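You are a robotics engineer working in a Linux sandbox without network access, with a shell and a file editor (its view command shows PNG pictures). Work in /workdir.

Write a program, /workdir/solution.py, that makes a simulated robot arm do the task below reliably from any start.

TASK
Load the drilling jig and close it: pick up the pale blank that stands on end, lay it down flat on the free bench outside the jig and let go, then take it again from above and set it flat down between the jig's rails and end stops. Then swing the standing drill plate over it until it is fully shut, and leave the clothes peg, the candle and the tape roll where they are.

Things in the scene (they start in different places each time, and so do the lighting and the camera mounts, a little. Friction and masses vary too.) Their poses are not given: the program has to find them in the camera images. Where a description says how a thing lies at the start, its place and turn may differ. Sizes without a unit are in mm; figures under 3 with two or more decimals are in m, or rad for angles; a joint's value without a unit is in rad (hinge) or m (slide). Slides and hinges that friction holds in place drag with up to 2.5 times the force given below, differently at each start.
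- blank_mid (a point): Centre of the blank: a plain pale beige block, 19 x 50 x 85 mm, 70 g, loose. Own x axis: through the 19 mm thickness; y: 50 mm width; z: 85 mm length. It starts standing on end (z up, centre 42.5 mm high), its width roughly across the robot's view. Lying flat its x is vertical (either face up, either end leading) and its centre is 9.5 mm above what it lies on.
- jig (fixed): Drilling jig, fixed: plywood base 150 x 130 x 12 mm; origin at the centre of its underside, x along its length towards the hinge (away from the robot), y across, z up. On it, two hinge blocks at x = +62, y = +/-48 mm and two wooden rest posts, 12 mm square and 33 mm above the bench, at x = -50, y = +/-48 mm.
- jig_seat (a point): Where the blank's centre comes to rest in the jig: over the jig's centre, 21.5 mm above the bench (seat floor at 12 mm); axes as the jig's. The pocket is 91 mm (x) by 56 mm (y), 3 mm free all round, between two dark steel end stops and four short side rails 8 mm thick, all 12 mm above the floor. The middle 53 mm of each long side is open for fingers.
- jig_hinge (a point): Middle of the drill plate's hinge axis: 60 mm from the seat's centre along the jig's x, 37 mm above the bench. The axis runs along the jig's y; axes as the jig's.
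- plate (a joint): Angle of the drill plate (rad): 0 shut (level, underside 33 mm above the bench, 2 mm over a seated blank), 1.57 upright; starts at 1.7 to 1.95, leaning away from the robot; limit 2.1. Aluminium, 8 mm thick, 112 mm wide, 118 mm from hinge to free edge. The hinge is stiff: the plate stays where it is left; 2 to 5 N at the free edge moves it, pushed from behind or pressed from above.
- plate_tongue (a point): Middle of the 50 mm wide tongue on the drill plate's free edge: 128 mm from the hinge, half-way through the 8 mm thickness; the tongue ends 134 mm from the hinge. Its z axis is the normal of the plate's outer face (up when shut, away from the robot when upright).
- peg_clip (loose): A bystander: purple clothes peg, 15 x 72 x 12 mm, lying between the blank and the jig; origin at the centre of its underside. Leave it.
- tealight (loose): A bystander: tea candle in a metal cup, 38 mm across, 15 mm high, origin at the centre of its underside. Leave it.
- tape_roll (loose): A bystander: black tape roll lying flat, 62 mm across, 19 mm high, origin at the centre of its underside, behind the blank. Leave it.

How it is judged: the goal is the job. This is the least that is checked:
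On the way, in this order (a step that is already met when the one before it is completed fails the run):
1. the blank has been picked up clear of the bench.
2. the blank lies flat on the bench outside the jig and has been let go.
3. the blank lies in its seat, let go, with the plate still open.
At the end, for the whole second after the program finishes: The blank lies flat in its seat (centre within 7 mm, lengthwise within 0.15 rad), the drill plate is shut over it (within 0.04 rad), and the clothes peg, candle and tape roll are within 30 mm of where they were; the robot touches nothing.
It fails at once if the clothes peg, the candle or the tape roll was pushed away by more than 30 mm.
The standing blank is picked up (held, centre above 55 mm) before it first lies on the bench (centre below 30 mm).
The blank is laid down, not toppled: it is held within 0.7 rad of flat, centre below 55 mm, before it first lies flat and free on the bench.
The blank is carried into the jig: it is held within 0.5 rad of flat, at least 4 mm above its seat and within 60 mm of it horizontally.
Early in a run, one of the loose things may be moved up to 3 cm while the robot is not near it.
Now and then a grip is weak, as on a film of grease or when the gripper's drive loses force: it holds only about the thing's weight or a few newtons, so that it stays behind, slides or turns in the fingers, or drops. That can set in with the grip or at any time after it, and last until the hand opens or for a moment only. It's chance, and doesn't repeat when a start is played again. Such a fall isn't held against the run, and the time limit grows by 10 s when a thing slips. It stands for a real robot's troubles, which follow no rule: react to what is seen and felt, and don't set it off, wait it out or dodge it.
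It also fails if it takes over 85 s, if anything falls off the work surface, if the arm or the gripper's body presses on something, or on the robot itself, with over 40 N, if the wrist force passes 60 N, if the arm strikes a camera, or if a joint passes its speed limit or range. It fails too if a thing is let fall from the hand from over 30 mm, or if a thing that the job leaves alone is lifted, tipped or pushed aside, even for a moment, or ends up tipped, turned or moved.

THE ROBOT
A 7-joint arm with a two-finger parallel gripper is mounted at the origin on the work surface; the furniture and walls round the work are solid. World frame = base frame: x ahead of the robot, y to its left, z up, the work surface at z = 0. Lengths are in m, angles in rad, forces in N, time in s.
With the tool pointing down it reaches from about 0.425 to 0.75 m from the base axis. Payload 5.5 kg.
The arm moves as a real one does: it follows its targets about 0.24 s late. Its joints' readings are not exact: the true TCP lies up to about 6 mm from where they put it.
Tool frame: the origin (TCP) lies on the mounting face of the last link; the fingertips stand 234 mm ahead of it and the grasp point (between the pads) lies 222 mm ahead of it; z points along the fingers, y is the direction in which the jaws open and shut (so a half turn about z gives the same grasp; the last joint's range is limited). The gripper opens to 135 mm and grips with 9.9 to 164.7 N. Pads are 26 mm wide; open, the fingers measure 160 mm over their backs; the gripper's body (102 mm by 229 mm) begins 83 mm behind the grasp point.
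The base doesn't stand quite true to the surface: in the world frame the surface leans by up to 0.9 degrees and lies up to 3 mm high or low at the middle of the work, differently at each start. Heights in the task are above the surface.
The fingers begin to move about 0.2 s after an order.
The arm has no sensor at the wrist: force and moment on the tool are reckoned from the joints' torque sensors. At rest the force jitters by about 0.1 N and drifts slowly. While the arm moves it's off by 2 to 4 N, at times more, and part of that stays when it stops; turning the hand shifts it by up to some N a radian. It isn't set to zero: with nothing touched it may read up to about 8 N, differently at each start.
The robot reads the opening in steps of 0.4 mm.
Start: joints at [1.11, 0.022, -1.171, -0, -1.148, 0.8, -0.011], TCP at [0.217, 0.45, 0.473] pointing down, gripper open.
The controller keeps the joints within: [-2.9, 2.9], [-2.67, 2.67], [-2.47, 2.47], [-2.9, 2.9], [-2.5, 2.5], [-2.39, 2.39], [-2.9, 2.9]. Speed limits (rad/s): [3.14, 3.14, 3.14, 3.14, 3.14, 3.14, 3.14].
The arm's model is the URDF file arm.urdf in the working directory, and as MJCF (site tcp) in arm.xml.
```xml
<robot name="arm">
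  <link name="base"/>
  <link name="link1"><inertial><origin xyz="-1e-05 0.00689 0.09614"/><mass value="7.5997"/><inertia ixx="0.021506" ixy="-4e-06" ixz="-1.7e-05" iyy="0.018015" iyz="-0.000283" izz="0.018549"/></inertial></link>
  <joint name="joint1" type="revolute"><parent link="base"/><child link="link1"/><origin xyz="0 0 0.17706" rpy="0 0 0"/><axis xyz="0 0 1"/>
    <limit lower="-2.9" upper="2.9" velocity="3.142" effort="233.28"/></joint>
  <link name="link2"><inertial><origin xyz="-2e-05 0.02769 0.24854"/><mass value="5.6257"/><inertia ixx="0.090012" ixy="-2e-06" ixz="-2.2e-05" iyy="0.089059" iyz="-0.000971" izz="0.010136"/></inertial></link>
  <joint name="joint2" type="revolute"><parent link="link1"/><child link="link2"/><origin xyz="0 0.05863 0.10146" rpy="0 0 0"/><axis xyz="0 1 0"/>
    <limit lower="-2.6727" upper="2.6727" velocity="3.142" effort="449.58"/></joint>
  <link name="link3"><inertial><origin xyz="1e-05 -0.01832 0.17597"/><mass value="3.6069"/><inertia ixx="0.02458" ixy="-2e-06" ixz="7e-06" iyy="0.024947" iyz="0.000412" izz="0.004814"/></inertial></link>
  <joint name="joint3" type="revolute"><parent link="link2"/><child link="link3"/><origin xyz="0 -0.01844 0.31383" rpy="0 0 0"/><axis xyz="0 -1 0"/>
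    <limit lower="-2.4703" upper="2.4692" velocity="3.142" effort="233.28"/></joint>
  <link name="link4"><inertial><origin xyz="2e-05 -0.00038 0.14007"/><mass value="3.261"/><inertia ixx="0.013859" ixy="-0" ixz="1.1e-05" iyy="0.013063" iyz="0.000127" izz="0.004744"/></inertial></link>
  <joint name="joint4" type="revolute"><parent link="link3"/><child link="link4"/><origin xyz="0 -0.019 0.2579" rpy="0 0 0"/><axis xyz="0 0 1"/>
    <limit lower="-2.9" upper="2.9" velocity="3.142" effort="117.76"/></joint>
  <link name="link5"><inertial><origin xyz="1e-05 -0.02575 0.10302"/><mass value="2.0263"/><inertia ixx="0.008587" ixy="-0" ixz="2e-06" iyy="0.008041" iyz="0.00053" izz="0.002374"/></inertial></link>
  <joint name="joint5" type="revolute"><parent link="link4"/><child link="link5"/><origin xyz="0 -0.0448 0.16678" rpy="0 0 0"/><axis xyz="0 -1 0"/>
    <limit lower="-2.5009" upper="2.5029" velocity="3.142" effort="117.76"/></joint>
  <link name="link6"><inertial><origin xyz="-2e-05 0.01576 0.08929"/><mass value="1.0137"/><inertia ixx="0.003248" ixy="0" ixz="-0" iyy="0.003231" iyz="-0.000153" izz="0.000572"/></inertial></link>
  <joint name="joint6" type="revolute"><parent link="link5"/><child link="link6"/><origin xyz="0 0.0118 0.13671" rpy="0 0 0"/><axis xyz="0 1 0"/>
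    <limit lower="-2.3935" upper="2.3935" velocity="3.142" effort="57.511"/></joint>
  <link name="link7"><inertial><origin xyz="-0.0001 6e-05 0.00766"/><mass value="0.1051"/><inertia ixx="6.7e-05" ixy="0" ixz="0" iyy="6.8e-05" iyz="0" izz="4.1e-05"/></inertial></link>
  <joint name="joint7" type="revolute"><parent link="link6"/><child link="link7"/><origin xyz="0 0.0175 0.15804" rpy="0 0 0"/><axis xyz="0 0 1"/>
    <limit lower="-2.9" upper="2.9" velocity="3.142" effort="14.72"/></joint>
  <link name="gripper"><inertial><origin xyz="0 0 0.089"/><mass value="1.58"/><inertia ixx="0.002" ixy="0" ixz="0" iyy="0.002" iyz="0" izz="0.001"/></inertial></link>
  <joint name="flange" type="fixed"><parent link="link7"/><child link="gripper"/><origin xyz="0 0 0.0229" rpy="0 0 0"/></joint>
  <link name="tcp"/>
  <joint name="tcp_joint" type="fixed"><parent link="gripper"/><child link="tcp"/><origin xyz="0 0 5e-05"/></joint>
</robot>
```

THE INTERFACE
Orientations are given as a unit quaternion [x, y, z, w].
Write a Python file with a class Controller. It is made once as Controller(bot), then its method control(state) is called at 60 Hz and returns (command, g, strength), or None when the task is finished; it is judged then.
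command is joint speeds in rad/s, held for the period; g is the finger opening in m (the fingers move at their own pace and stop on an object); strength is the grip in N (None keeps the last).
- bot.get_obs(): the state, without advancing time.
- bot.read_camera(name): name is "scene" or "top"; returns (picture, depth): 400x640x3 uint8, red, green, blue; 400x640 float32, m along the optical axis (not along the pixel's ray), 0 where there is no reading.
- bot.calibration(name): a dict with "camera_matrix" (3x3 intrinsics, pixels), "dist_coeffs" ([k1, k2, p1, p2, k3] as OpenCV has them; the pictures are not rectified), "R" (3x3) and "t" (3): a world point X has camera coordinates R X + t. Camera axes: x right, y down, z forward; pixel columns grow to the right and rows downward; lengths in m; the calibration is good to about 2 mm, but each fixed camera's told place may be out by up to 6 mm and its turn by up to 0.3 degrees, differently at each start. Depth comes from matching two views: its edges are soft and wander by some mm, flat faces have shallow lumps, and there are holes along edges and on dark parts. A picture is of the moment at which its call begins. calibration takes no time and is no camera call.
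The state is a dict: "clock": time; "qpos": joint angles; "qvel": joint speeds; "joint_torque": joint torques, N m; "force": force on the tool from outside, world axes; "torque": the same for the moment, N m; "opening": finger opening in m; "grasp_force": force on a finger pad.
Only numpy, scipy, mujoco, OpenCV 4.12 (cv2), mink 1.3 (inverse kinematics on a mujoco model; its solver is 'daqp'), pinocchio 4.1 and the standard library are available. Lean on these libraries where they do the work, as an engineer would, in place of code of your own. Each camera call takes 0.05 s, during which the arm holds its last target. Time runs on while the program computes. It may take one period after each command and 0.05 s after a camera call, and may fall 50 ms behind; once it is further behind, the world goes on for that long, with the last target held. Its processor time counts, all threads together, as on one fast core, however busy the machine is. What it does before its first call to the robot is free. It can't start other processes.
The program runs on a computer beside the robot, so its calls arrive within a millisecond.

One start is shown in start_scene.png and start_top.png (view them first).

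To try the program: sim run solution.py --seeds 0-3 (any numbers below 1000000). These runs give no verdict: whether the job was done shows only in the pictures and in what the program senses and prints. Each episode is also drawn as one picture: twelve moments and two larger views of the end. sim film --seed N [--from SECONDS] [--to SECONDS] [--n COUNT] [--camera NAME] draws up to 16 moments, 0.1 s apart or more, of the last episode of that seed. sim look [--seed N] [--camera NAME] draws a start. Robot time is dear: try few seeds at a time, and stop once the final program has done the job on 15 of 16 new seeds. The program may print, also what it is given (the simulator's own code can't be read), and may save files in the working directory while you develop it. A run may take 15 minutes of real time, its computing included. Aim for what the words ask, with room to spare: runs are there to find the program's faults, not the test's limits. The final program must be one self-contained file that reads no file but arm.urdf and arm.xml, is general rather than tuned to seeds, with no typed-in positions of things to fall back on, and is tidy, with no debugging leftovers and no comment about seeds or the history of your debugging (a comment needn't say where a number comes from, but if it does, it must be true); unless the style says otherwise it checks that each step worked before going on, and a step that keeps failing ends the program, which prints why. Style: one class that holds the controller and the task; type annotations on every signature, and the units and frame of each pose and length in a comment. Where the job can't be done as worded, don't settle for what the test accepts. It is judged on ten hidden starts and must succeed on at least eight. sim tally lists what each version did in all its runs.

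```bash
cd /workdir; ls -la; cat arm.xml; sim --help; nproc
```

View /workdir/start_scene.png

View /workdir/start_top.png

```text
total 704
drwxr-xr-x  3 agent agent   4096 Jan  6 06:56 .
drwxr-xr-x 23 root  root    4096 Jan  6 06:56 ..
-rw-r--r--  1 agent agent   3485 Jan  1  1970 arm.urdf
-rw-r--r--  1 agent agent   2416 Jan  1  1970 arm.xml
drwxr-xr-x  2 agent agent   4096 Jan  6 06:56 pics
-rw-r--r--  1 agent agent 344348 Jan  1  1970 start_scene.png
-rw-r--r--  1 agent agent 348806 Jan  1  1970 start_top.png
<mujoco model="arm">
  <compiler angle="radian" eulerseq="XYZ"/>
  <worldbody>
    <body name="link1" pos="0 0 0.17706" euler="0 0 0">
      <joint name="joint1" axis="0 0 1" range="-2.9 2.9" armature="1.71"/>
      <inertial pos="-1e-05 0.00689 0.09614" mass="7.5997" fullinertia="0.021506 0.018015 0.018549 -4e-06 -1.7e-05 -0.000283"/>
      <body name="link2" pos="0 0.05863 0.10146" euler="0 0 0">
        <joint name="joint2" axis="0 1 0" range="-2.6727 2.6727" armature="3.37"/>
        <inertial pos="-2e-05 0.02769 0.24854" mass="5.6257" fullinertia="0.090012 0.089059 0.010136 -2e-06 -2.2e-05 -0.000971"/>
        <body name="link3" pos="0 -0.01844 0.31383" euler="0 0 0">
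          <joint name="joint3" axis="0 -1 0" range="-2.4703 2.4692" armature="1.45"/>
          <inertial pos="1e-05 -0.01832 0.17597" mass="3.6069" fullinertia="0.02458 0.024947 0.004814 -2e-06 7e-06 0.000412"/>
          <body name="link4" pos="0 -0.019 0.2579" euler="0 0 0">
            <joint name="joint4" axis="0 0 1" range="-2.9 2.9" armature="2.5"/>
            <inertial pos="2e-05 -0.00038 0.14007" mass="3.261" fullinertia="0.013859 0.013063 0.004744 -0 1.1e-05 0.000127"/>
            <body name="link5" pos="0 -0.0448 0.16678" euler="0 0 0">
              <joint name="joint5" axis="0 -1 0" range="-2.5009 2.5029" armature="1.46"/>
              <inertial pos="1e-05 -0.02575 0.10302" mass="2.0263" fullinertia="0.008587 0.008041 0.002374 -0 2e-06 0.00053"/>
              <body name="link6" pos="0 0.0118 0.13671" euler="0 0 0">
                <joint name="joint6" axis="0 1 0" range="-2.3935 2.3935" armature="0.541"/>
                <inertial pos="-2e-05 0.01576 0.08929" mass="1.0137" fullinertia="0.003248 0.003231 0.000572 0 -0 -0.000153"/>
                <body name="link7" pos="0 0.0175 0.15804" euler="0 0 0">
                  <joint name="joint7" axis="0 0 1" range="-2.9 2.9" armature="0.133"/>
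                  <inertial pos="-0.0001 6e-05 0.00766" mass="0.1051" fullinertia="6.7e-05 6.8e-05 4.1e-05 0 0 0"/>
                  <body name="gripper" pos="0 0 0.0229" euler="0 0 0">
                    <inertial pos="0 0 0.089" mass="1.58" diaginertia="0.002 0.002 0.001"/>
                    <site name="tcp" pos="0 0 5e-05"/>
                  </body>
                </body>
              </body>
            </body>
          </body>
        </body>
      </body>
    </body>
  </worldbody>
</mujoco>usage: sim [-h] {run,look,film,tally} ...

positional arguments:
  {run,look,film,tally}

options:
  -h, --help            show this help message and exit
4
```

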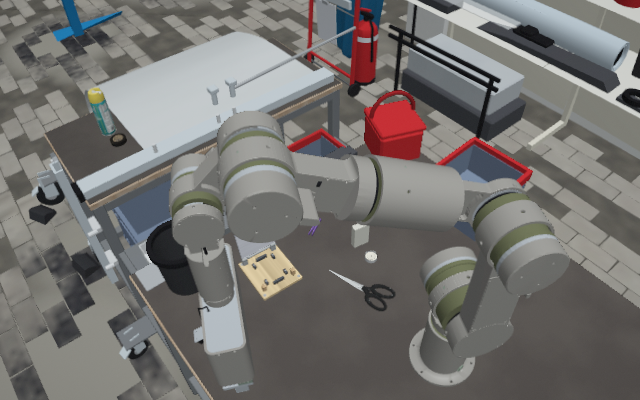

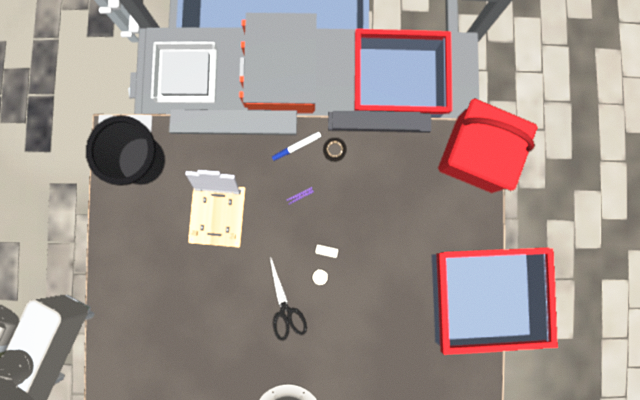

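```bash
cd /workdir; sim run --help; sim look --help; sim film --help; sim tally; for s in 1 2 3 4 5 6; do sim look --seed $s --camera top; done; ls pics
```

```text
usage: sim run [-h] [--seeds SEEDS] [--film] program

positional arguments:
  program

options:
  -h, --help     show this help message and exit
  --seeds SEEDS
  --film
usage: sim look [-h] [--seed SEED] [--camera CAMERA]

options:
  -h, --help       show this help message and exit
  --seed SEED
  --camera CAMERA
usage: sim film [-h] [--seed SEED] [--from START] [--to STOP] [--n N]
                [--camera CAMERA]

options:
  -h, --help       show this help message and exit
  --seed SEED
  --from START
  --to STOP
  --n N
  --camera CAMERA
no runs yet
picture: /workdir/pics/look_1.png
picture: /workdir/pics/look_2.png
picture: /workdir/pics/look_3.png
picture: /workdir/pics/look_4.png
picture: /workdir/pics/look_5.png
picture: /workdir/pics/look_6.png
look_1.png
look_2.png
look_3.png
look_4.png
look_5.png
look_6.png
```

```bash
cd /workdir; python3 -c "
import cv2,numpy as np
im=[cv2.imread(f'pics/look_{i}.png') for i in range(1,7)]
print(im[0].shape)
cv2.imwrite('pics/m.png',np.vstack([np.hstack(im[i:i+2]) for i in (0,2,4)]))"
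```

View /workdir/pics/m.png

```text
(400, 640, 3)
```

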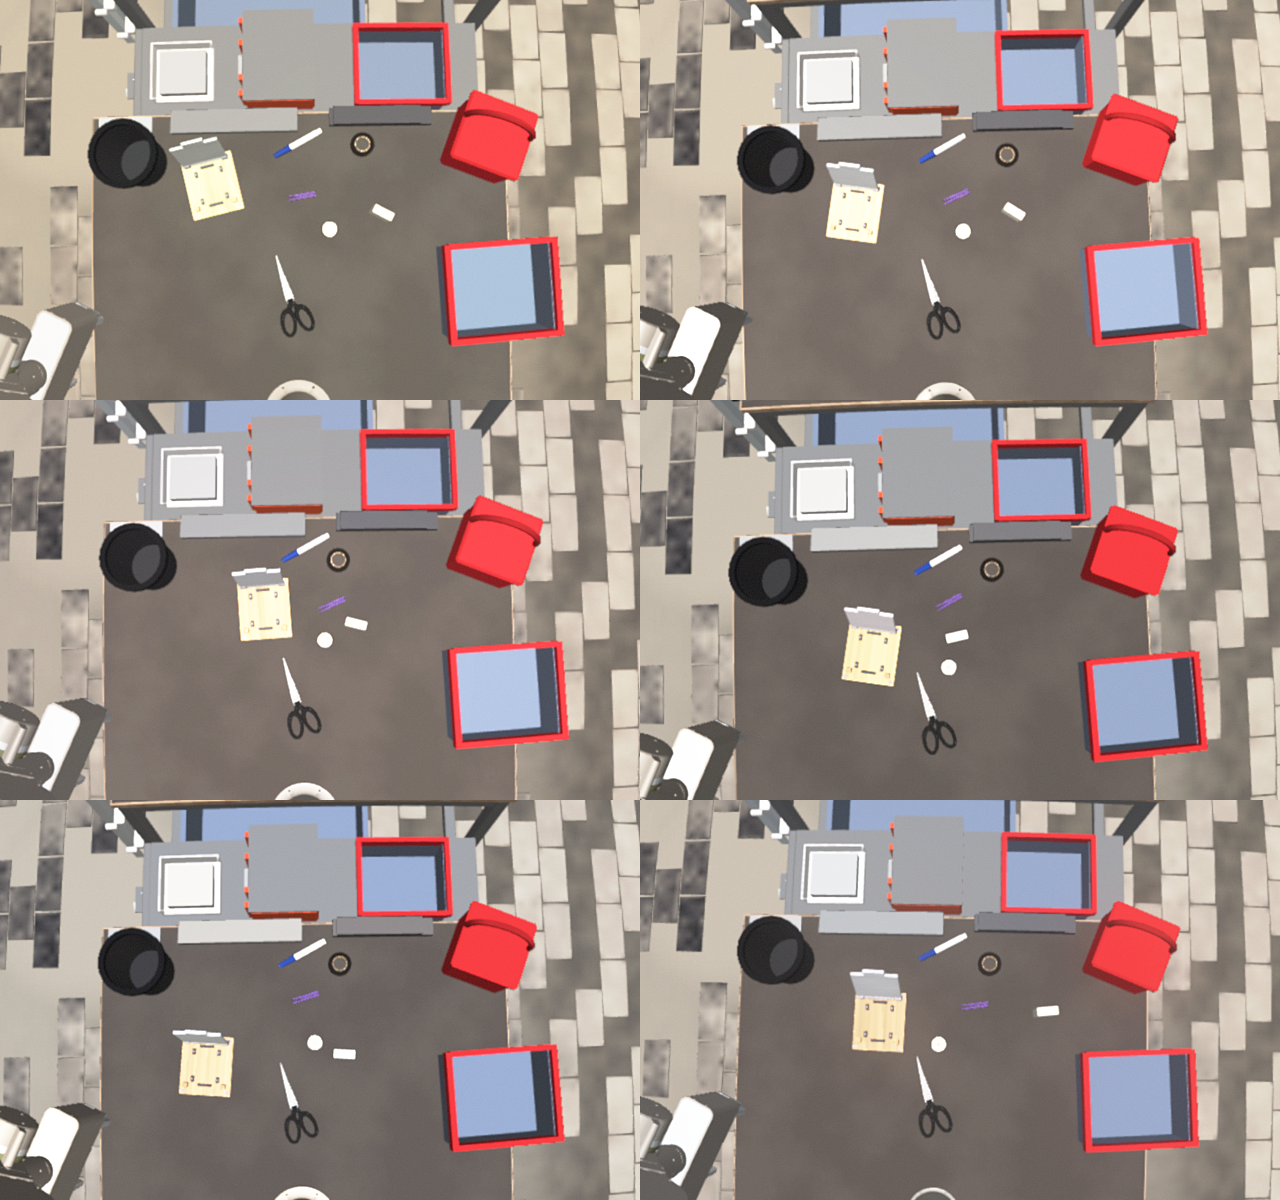

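```bash
cd /workdir; mkdir -p data; cat > cap.py <<'E'
import numpy as np,pickle,time,os
class Controller:
    def __init__(s,bot):
        s.bot=bot
        d={'obs':bot.get_obs()}
        for c in('top','scene'):
            d[c]=[bot.read_camera(c) for _ in range(5)]
            d[c+'_cal']=bot.calibration(c)
        print(d['obs'],d['top_cal'],d['scene_cal'])
        pickle.dump(d,open('/workdir/data/c_%d.pkl'%(time.time()*1000),'wb'))
    def control(s,st): return None
E
sim run cap.py --seeds 0-3; ls data pics
```

```text
seed 0: ran (1.88 s, 0.08 s of it while the program computed)
  peaks (forces smoothed over 0.04 s; joint_speed as a share of its limit): {'wrist_N': 0.02, 'joint_speed': 0.0}
  printed:
    {'clock': 0.0, 'qpos': array([ 1.10959924e+00,  2.29793343e-02, -1.17156917e+00,  7.63326995e-05,
           -1.14814067e+00,  8.00189105e-01, -1.13955530e-02]), 'qvel': array([-7.53803088e-04, -3.60840611e-04, -6.44075852e-04,  1.43976753e-05,
            4.50728401e-04,  1.35764443e-03,  2.02268136e-04]), 'joint_torque': array([  0.19244511, -43.11016767,  40.68590433,  -2.10847546,
             2.78770553,   1.29545082,   0.2028012 ]), 'force': array([ 2.39129378,  2.52869194, -4.10367943]), 'torque': array([ 0.56424852, -0.26503549,  0.16385753]), 'grasp_force': 0.0, 'opening': 0.135056} {'camera_matrix': array([[567.12025534,   0.        , 316.50315052],
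           [  0.        , 567.12025534, 207.86100089],
           [  0.        ,   0.        ,   1.        ]]), 'dist_coeffs': array([-0.12651968,  0.        ,  0.        ,  0.        ,  0.        ]), 'R': array([[ 0.00267982, -0.99997392, -0.00670658],
           [-0.99726876, -0.00217744, -0.07382598],
           [ 0.07380945,  0.00688611, -0.99724859]]), 't': array([-0.03137536,  0.54557911,  1.39598072])} {'camera_matrix': array([[517.00494518,   0.        , 327.55205939],
           [  0.        , 517.00494518, 194.74549874],
           [  0.        ,   0.        ,   1.        ]]), 'dist_coeffs': array([-0.11490376,  0.        ,  0.        ,  0.        ,  0.        ]), 'R': array([[-0.6652214 , -0.74622687, -0.02501904],
           [-0.54183711,  0.50553096, -0.67145439],
           [ 0.5137052 , -0.43310958, -0.74062342]]), 't': array([0.29214256, 0.38127203, 1.32873919])}
seed 1: ran (1.8 s)
  peaks (forces smoothed over 0.04 s; joint_speed as a share of its limit): {'wrist_N': 0.03, 'joint_speed': 0.0}
  printed:
    {'clock': 0.0, 'qpos': array([ 1.10960681e+00,  2.29794770e-02, -1.17157294e+00,  7.58826283e-05,
           -1.14814734e+00,  8.00201942e-01, -1.14012166e-02]), 'qvel': array([-6.52511592e-04,  1.25787135e-05,  9.71094670e-04,  7.45570183e-04,
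            1.14919599e-03,  1.10789745e-03,  5.46218591e-04]), 'joint_torque': array([ 2.34450922e-02, -4.01553423e+01,  4.06128614e+01, -1.84063499e+00,
            5.18256302e+00, -6.35392247e-01,  2.38688984e-01]), 'force': array([-0.19459979, -3.88468571, -1.0979595 ]), 'torque': array([-0.02353111, -0.06709342,  0.20813233]), 'grasp_force': 0.0, 'opening': 0.135056} {'camera_matrix': array([[567.12025534,   0.        , 316.50315052],
           [  0.        , 567.12025534, 207.86100089],
           [  0.        ,   0.        ,   1.        ]]), 'dist_coeffs': array([-0.12651968,  0.        ,  0.        ,  0.        ,  0.        ]), 'R': array([[-0.01921992, -0.99979286,  0.0066951 ],
           [-0.99912701,  0.01895783, -0.03722659],
           [ 0.03709195, -0.00740475, -0.99928442]]), 't': array([-0.03809262,  0.51162843,  1.40746764])} {'camera_matrix': array([[517.00494518,   0.        , 327.55205939],
           [  0.        , 517.00494518, 194.74549874],
           [  0.        ,   0.        ,   1.        ]]), 'dist_coeffs': array([-0.11490376,  0.        ,  0.        ,  0.        ,  0.        ]), 'R': array([[-0.63174231, -0.77516852,  0.00392742],
           [-0.57522216,  0.46538289, -0.67270962],
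           [ 0.51963557, -0.42723826, -0.73989617]]), 't': array([0.32572786, 0.40400105, 1.32495111])}
seed 2: ran (1.8 s)
  peaks (forces smoothed over 0.04 s; joint_speed as a share of its limit): {'wrist_N': 0.03, 'joint_speed': 0.0}
  printed:
    {'clock': 0.0, 'qpos': array([ 1.10960525e+00,  2.29827452e-02, -1.17156612e+00,  7.56876017e-05,
           -1.14814092e+00,  8.00197870e-01, -1.13992681e-02]), 'qvel': array([ 0.00049853,  0.00029191,  0.00058804, -0.00054758,  0.00056999,
            0.00044399,  0.00020445]), 'joint_torque': array([-1.34410750e-01, -5.54266353e+01,  4.91392296e+01, -2.03208362e+00,
            5.99840527e+00,  1.31827646e-02,  1.90454986e-02]), 'force': array([-0.19727392, -0.26840886, -3.91394034]), 'torque': array([-0.1435603 , -0.25800947,  0.02210107]), 'grasp_force': 0.0, 'opening': 0.135056} {'camera_matrix': array([[567.12025534,   0.        , 316.50315052],
           [  0.        , 567.12025534, 207.86100089],
           [  0.        ,   0.        ,   1.        ]]), 'dist_coeffs': array([-0.12651968,  0.        ,  0.        ,  0.        ,  0.        ]), 'R': array([[-0.02937275, -0.99944951, -0.01542491],
           [-0.99682297,  0.03043156, -0.07360626],
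           [ 0.07403514,  0.01321389, -0.99716809]]), 't': array([-0.02631535,  0.53043356,  1.41822765])} {'camera_matrix': array([[517.00494518,   0.        , 327.55205939],
           [  0.        , 517.00494518, 194.74549874],
           [  0.        ,   0.        ,   1.        ]]), 'dist_coeffs': array([-0.11490376,  0.        ,  0.        ,  0.        ,  0.        ]), 'R': array([[-0.63748836, -0.77039878, -0.00971078],
           [-0.56553727,  0.47645511, -0.6731702 ],
           [ 0.52323626, -0.42364636, -0.73942381]]), 't': array([0.28789007, 0.39378528, 1.33050913])}
seed 3: ran (1.8 s)
  peaks (forces smoothed over 0.04 s; joint_speed as a share of its limit): {'wrist_N': 0.06, 'joint_speed': 0.0}
  printed:
    {'clock': 0.0, 'qpos': array([ 1.10959463e+00,  2.29821540e-02, -1.17156905e+00,  6.90525838e-05,
           -1.14813385e+00,  8.00194055e-01, -1.13982035e-02]), 'qvel': array([ 1.54252623e-04,  5.10311920e-04, -2.38991147e-05, -4.29298646e-04,
            5.81412774e-04,  4.12351147e-06, -6.00312555e-05]), 'joint_torque': array([  1.02422634, -52.7588455 ,  45.9512021 ,  -1.26611117,
             3.25110612,   0.41317219,   0.07078078]), 'force': array([1.64169871, 0.97094508, 2.06267828]), 'torque': array([-0.01002944, -0.05605252,  0.02338204]), 'grasp_force': 0.0, 'opening': 0.135056} {'camera_matrix': array([[567.12025534,   0.        , 316.50315052],
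           [  0.        , 567.12025534, 207.86100089],
           [  0.        ,   0.        ,   1.        ]]), 'dist_coeffs': array([-0.12651968,  0.        ,  0.        ,  0.        ,  0.        ]), 'R': array([[-0.01242825, -0.99989297, -0.00771957],
           [-0.99731572,  0.0129526 , -0.0720665 ],
           [ 0.07215877,  0.00680318, -0.99736996]]), 't': array([-0.03634619,  0.52420081,  1.41110886])} {'camera_matrix': array([[517.00494518,   0.        , 327.55205939],
           [  0.        , 517.00494518, 194.74549874],
           [  0.        ,   0.        ,   1.        ]]), 'dist_coeffs': array([-0.11490376,  0.        ,  0.        ,  0.        ,  0.        ]), 'R': array([[-0.61949535, -0.78498947,  0.00412716],
           [-0.5740677 ,  0.44944235, -0.68443251],
           [ 0.53541739, -0.42637202, -0.72906455]]), 't': array([0.29617476, 0.40182636, 1.32569321])}
4 run
data:
c_1799218671844.pkl
c_1799218672330.pkl
c_1799218672950.pkl
c_1799218673727.pkl

pics:
look_1.png
look_2.png
look_3.png
look_4.png
look_5.png
look_6.png
m.png
```

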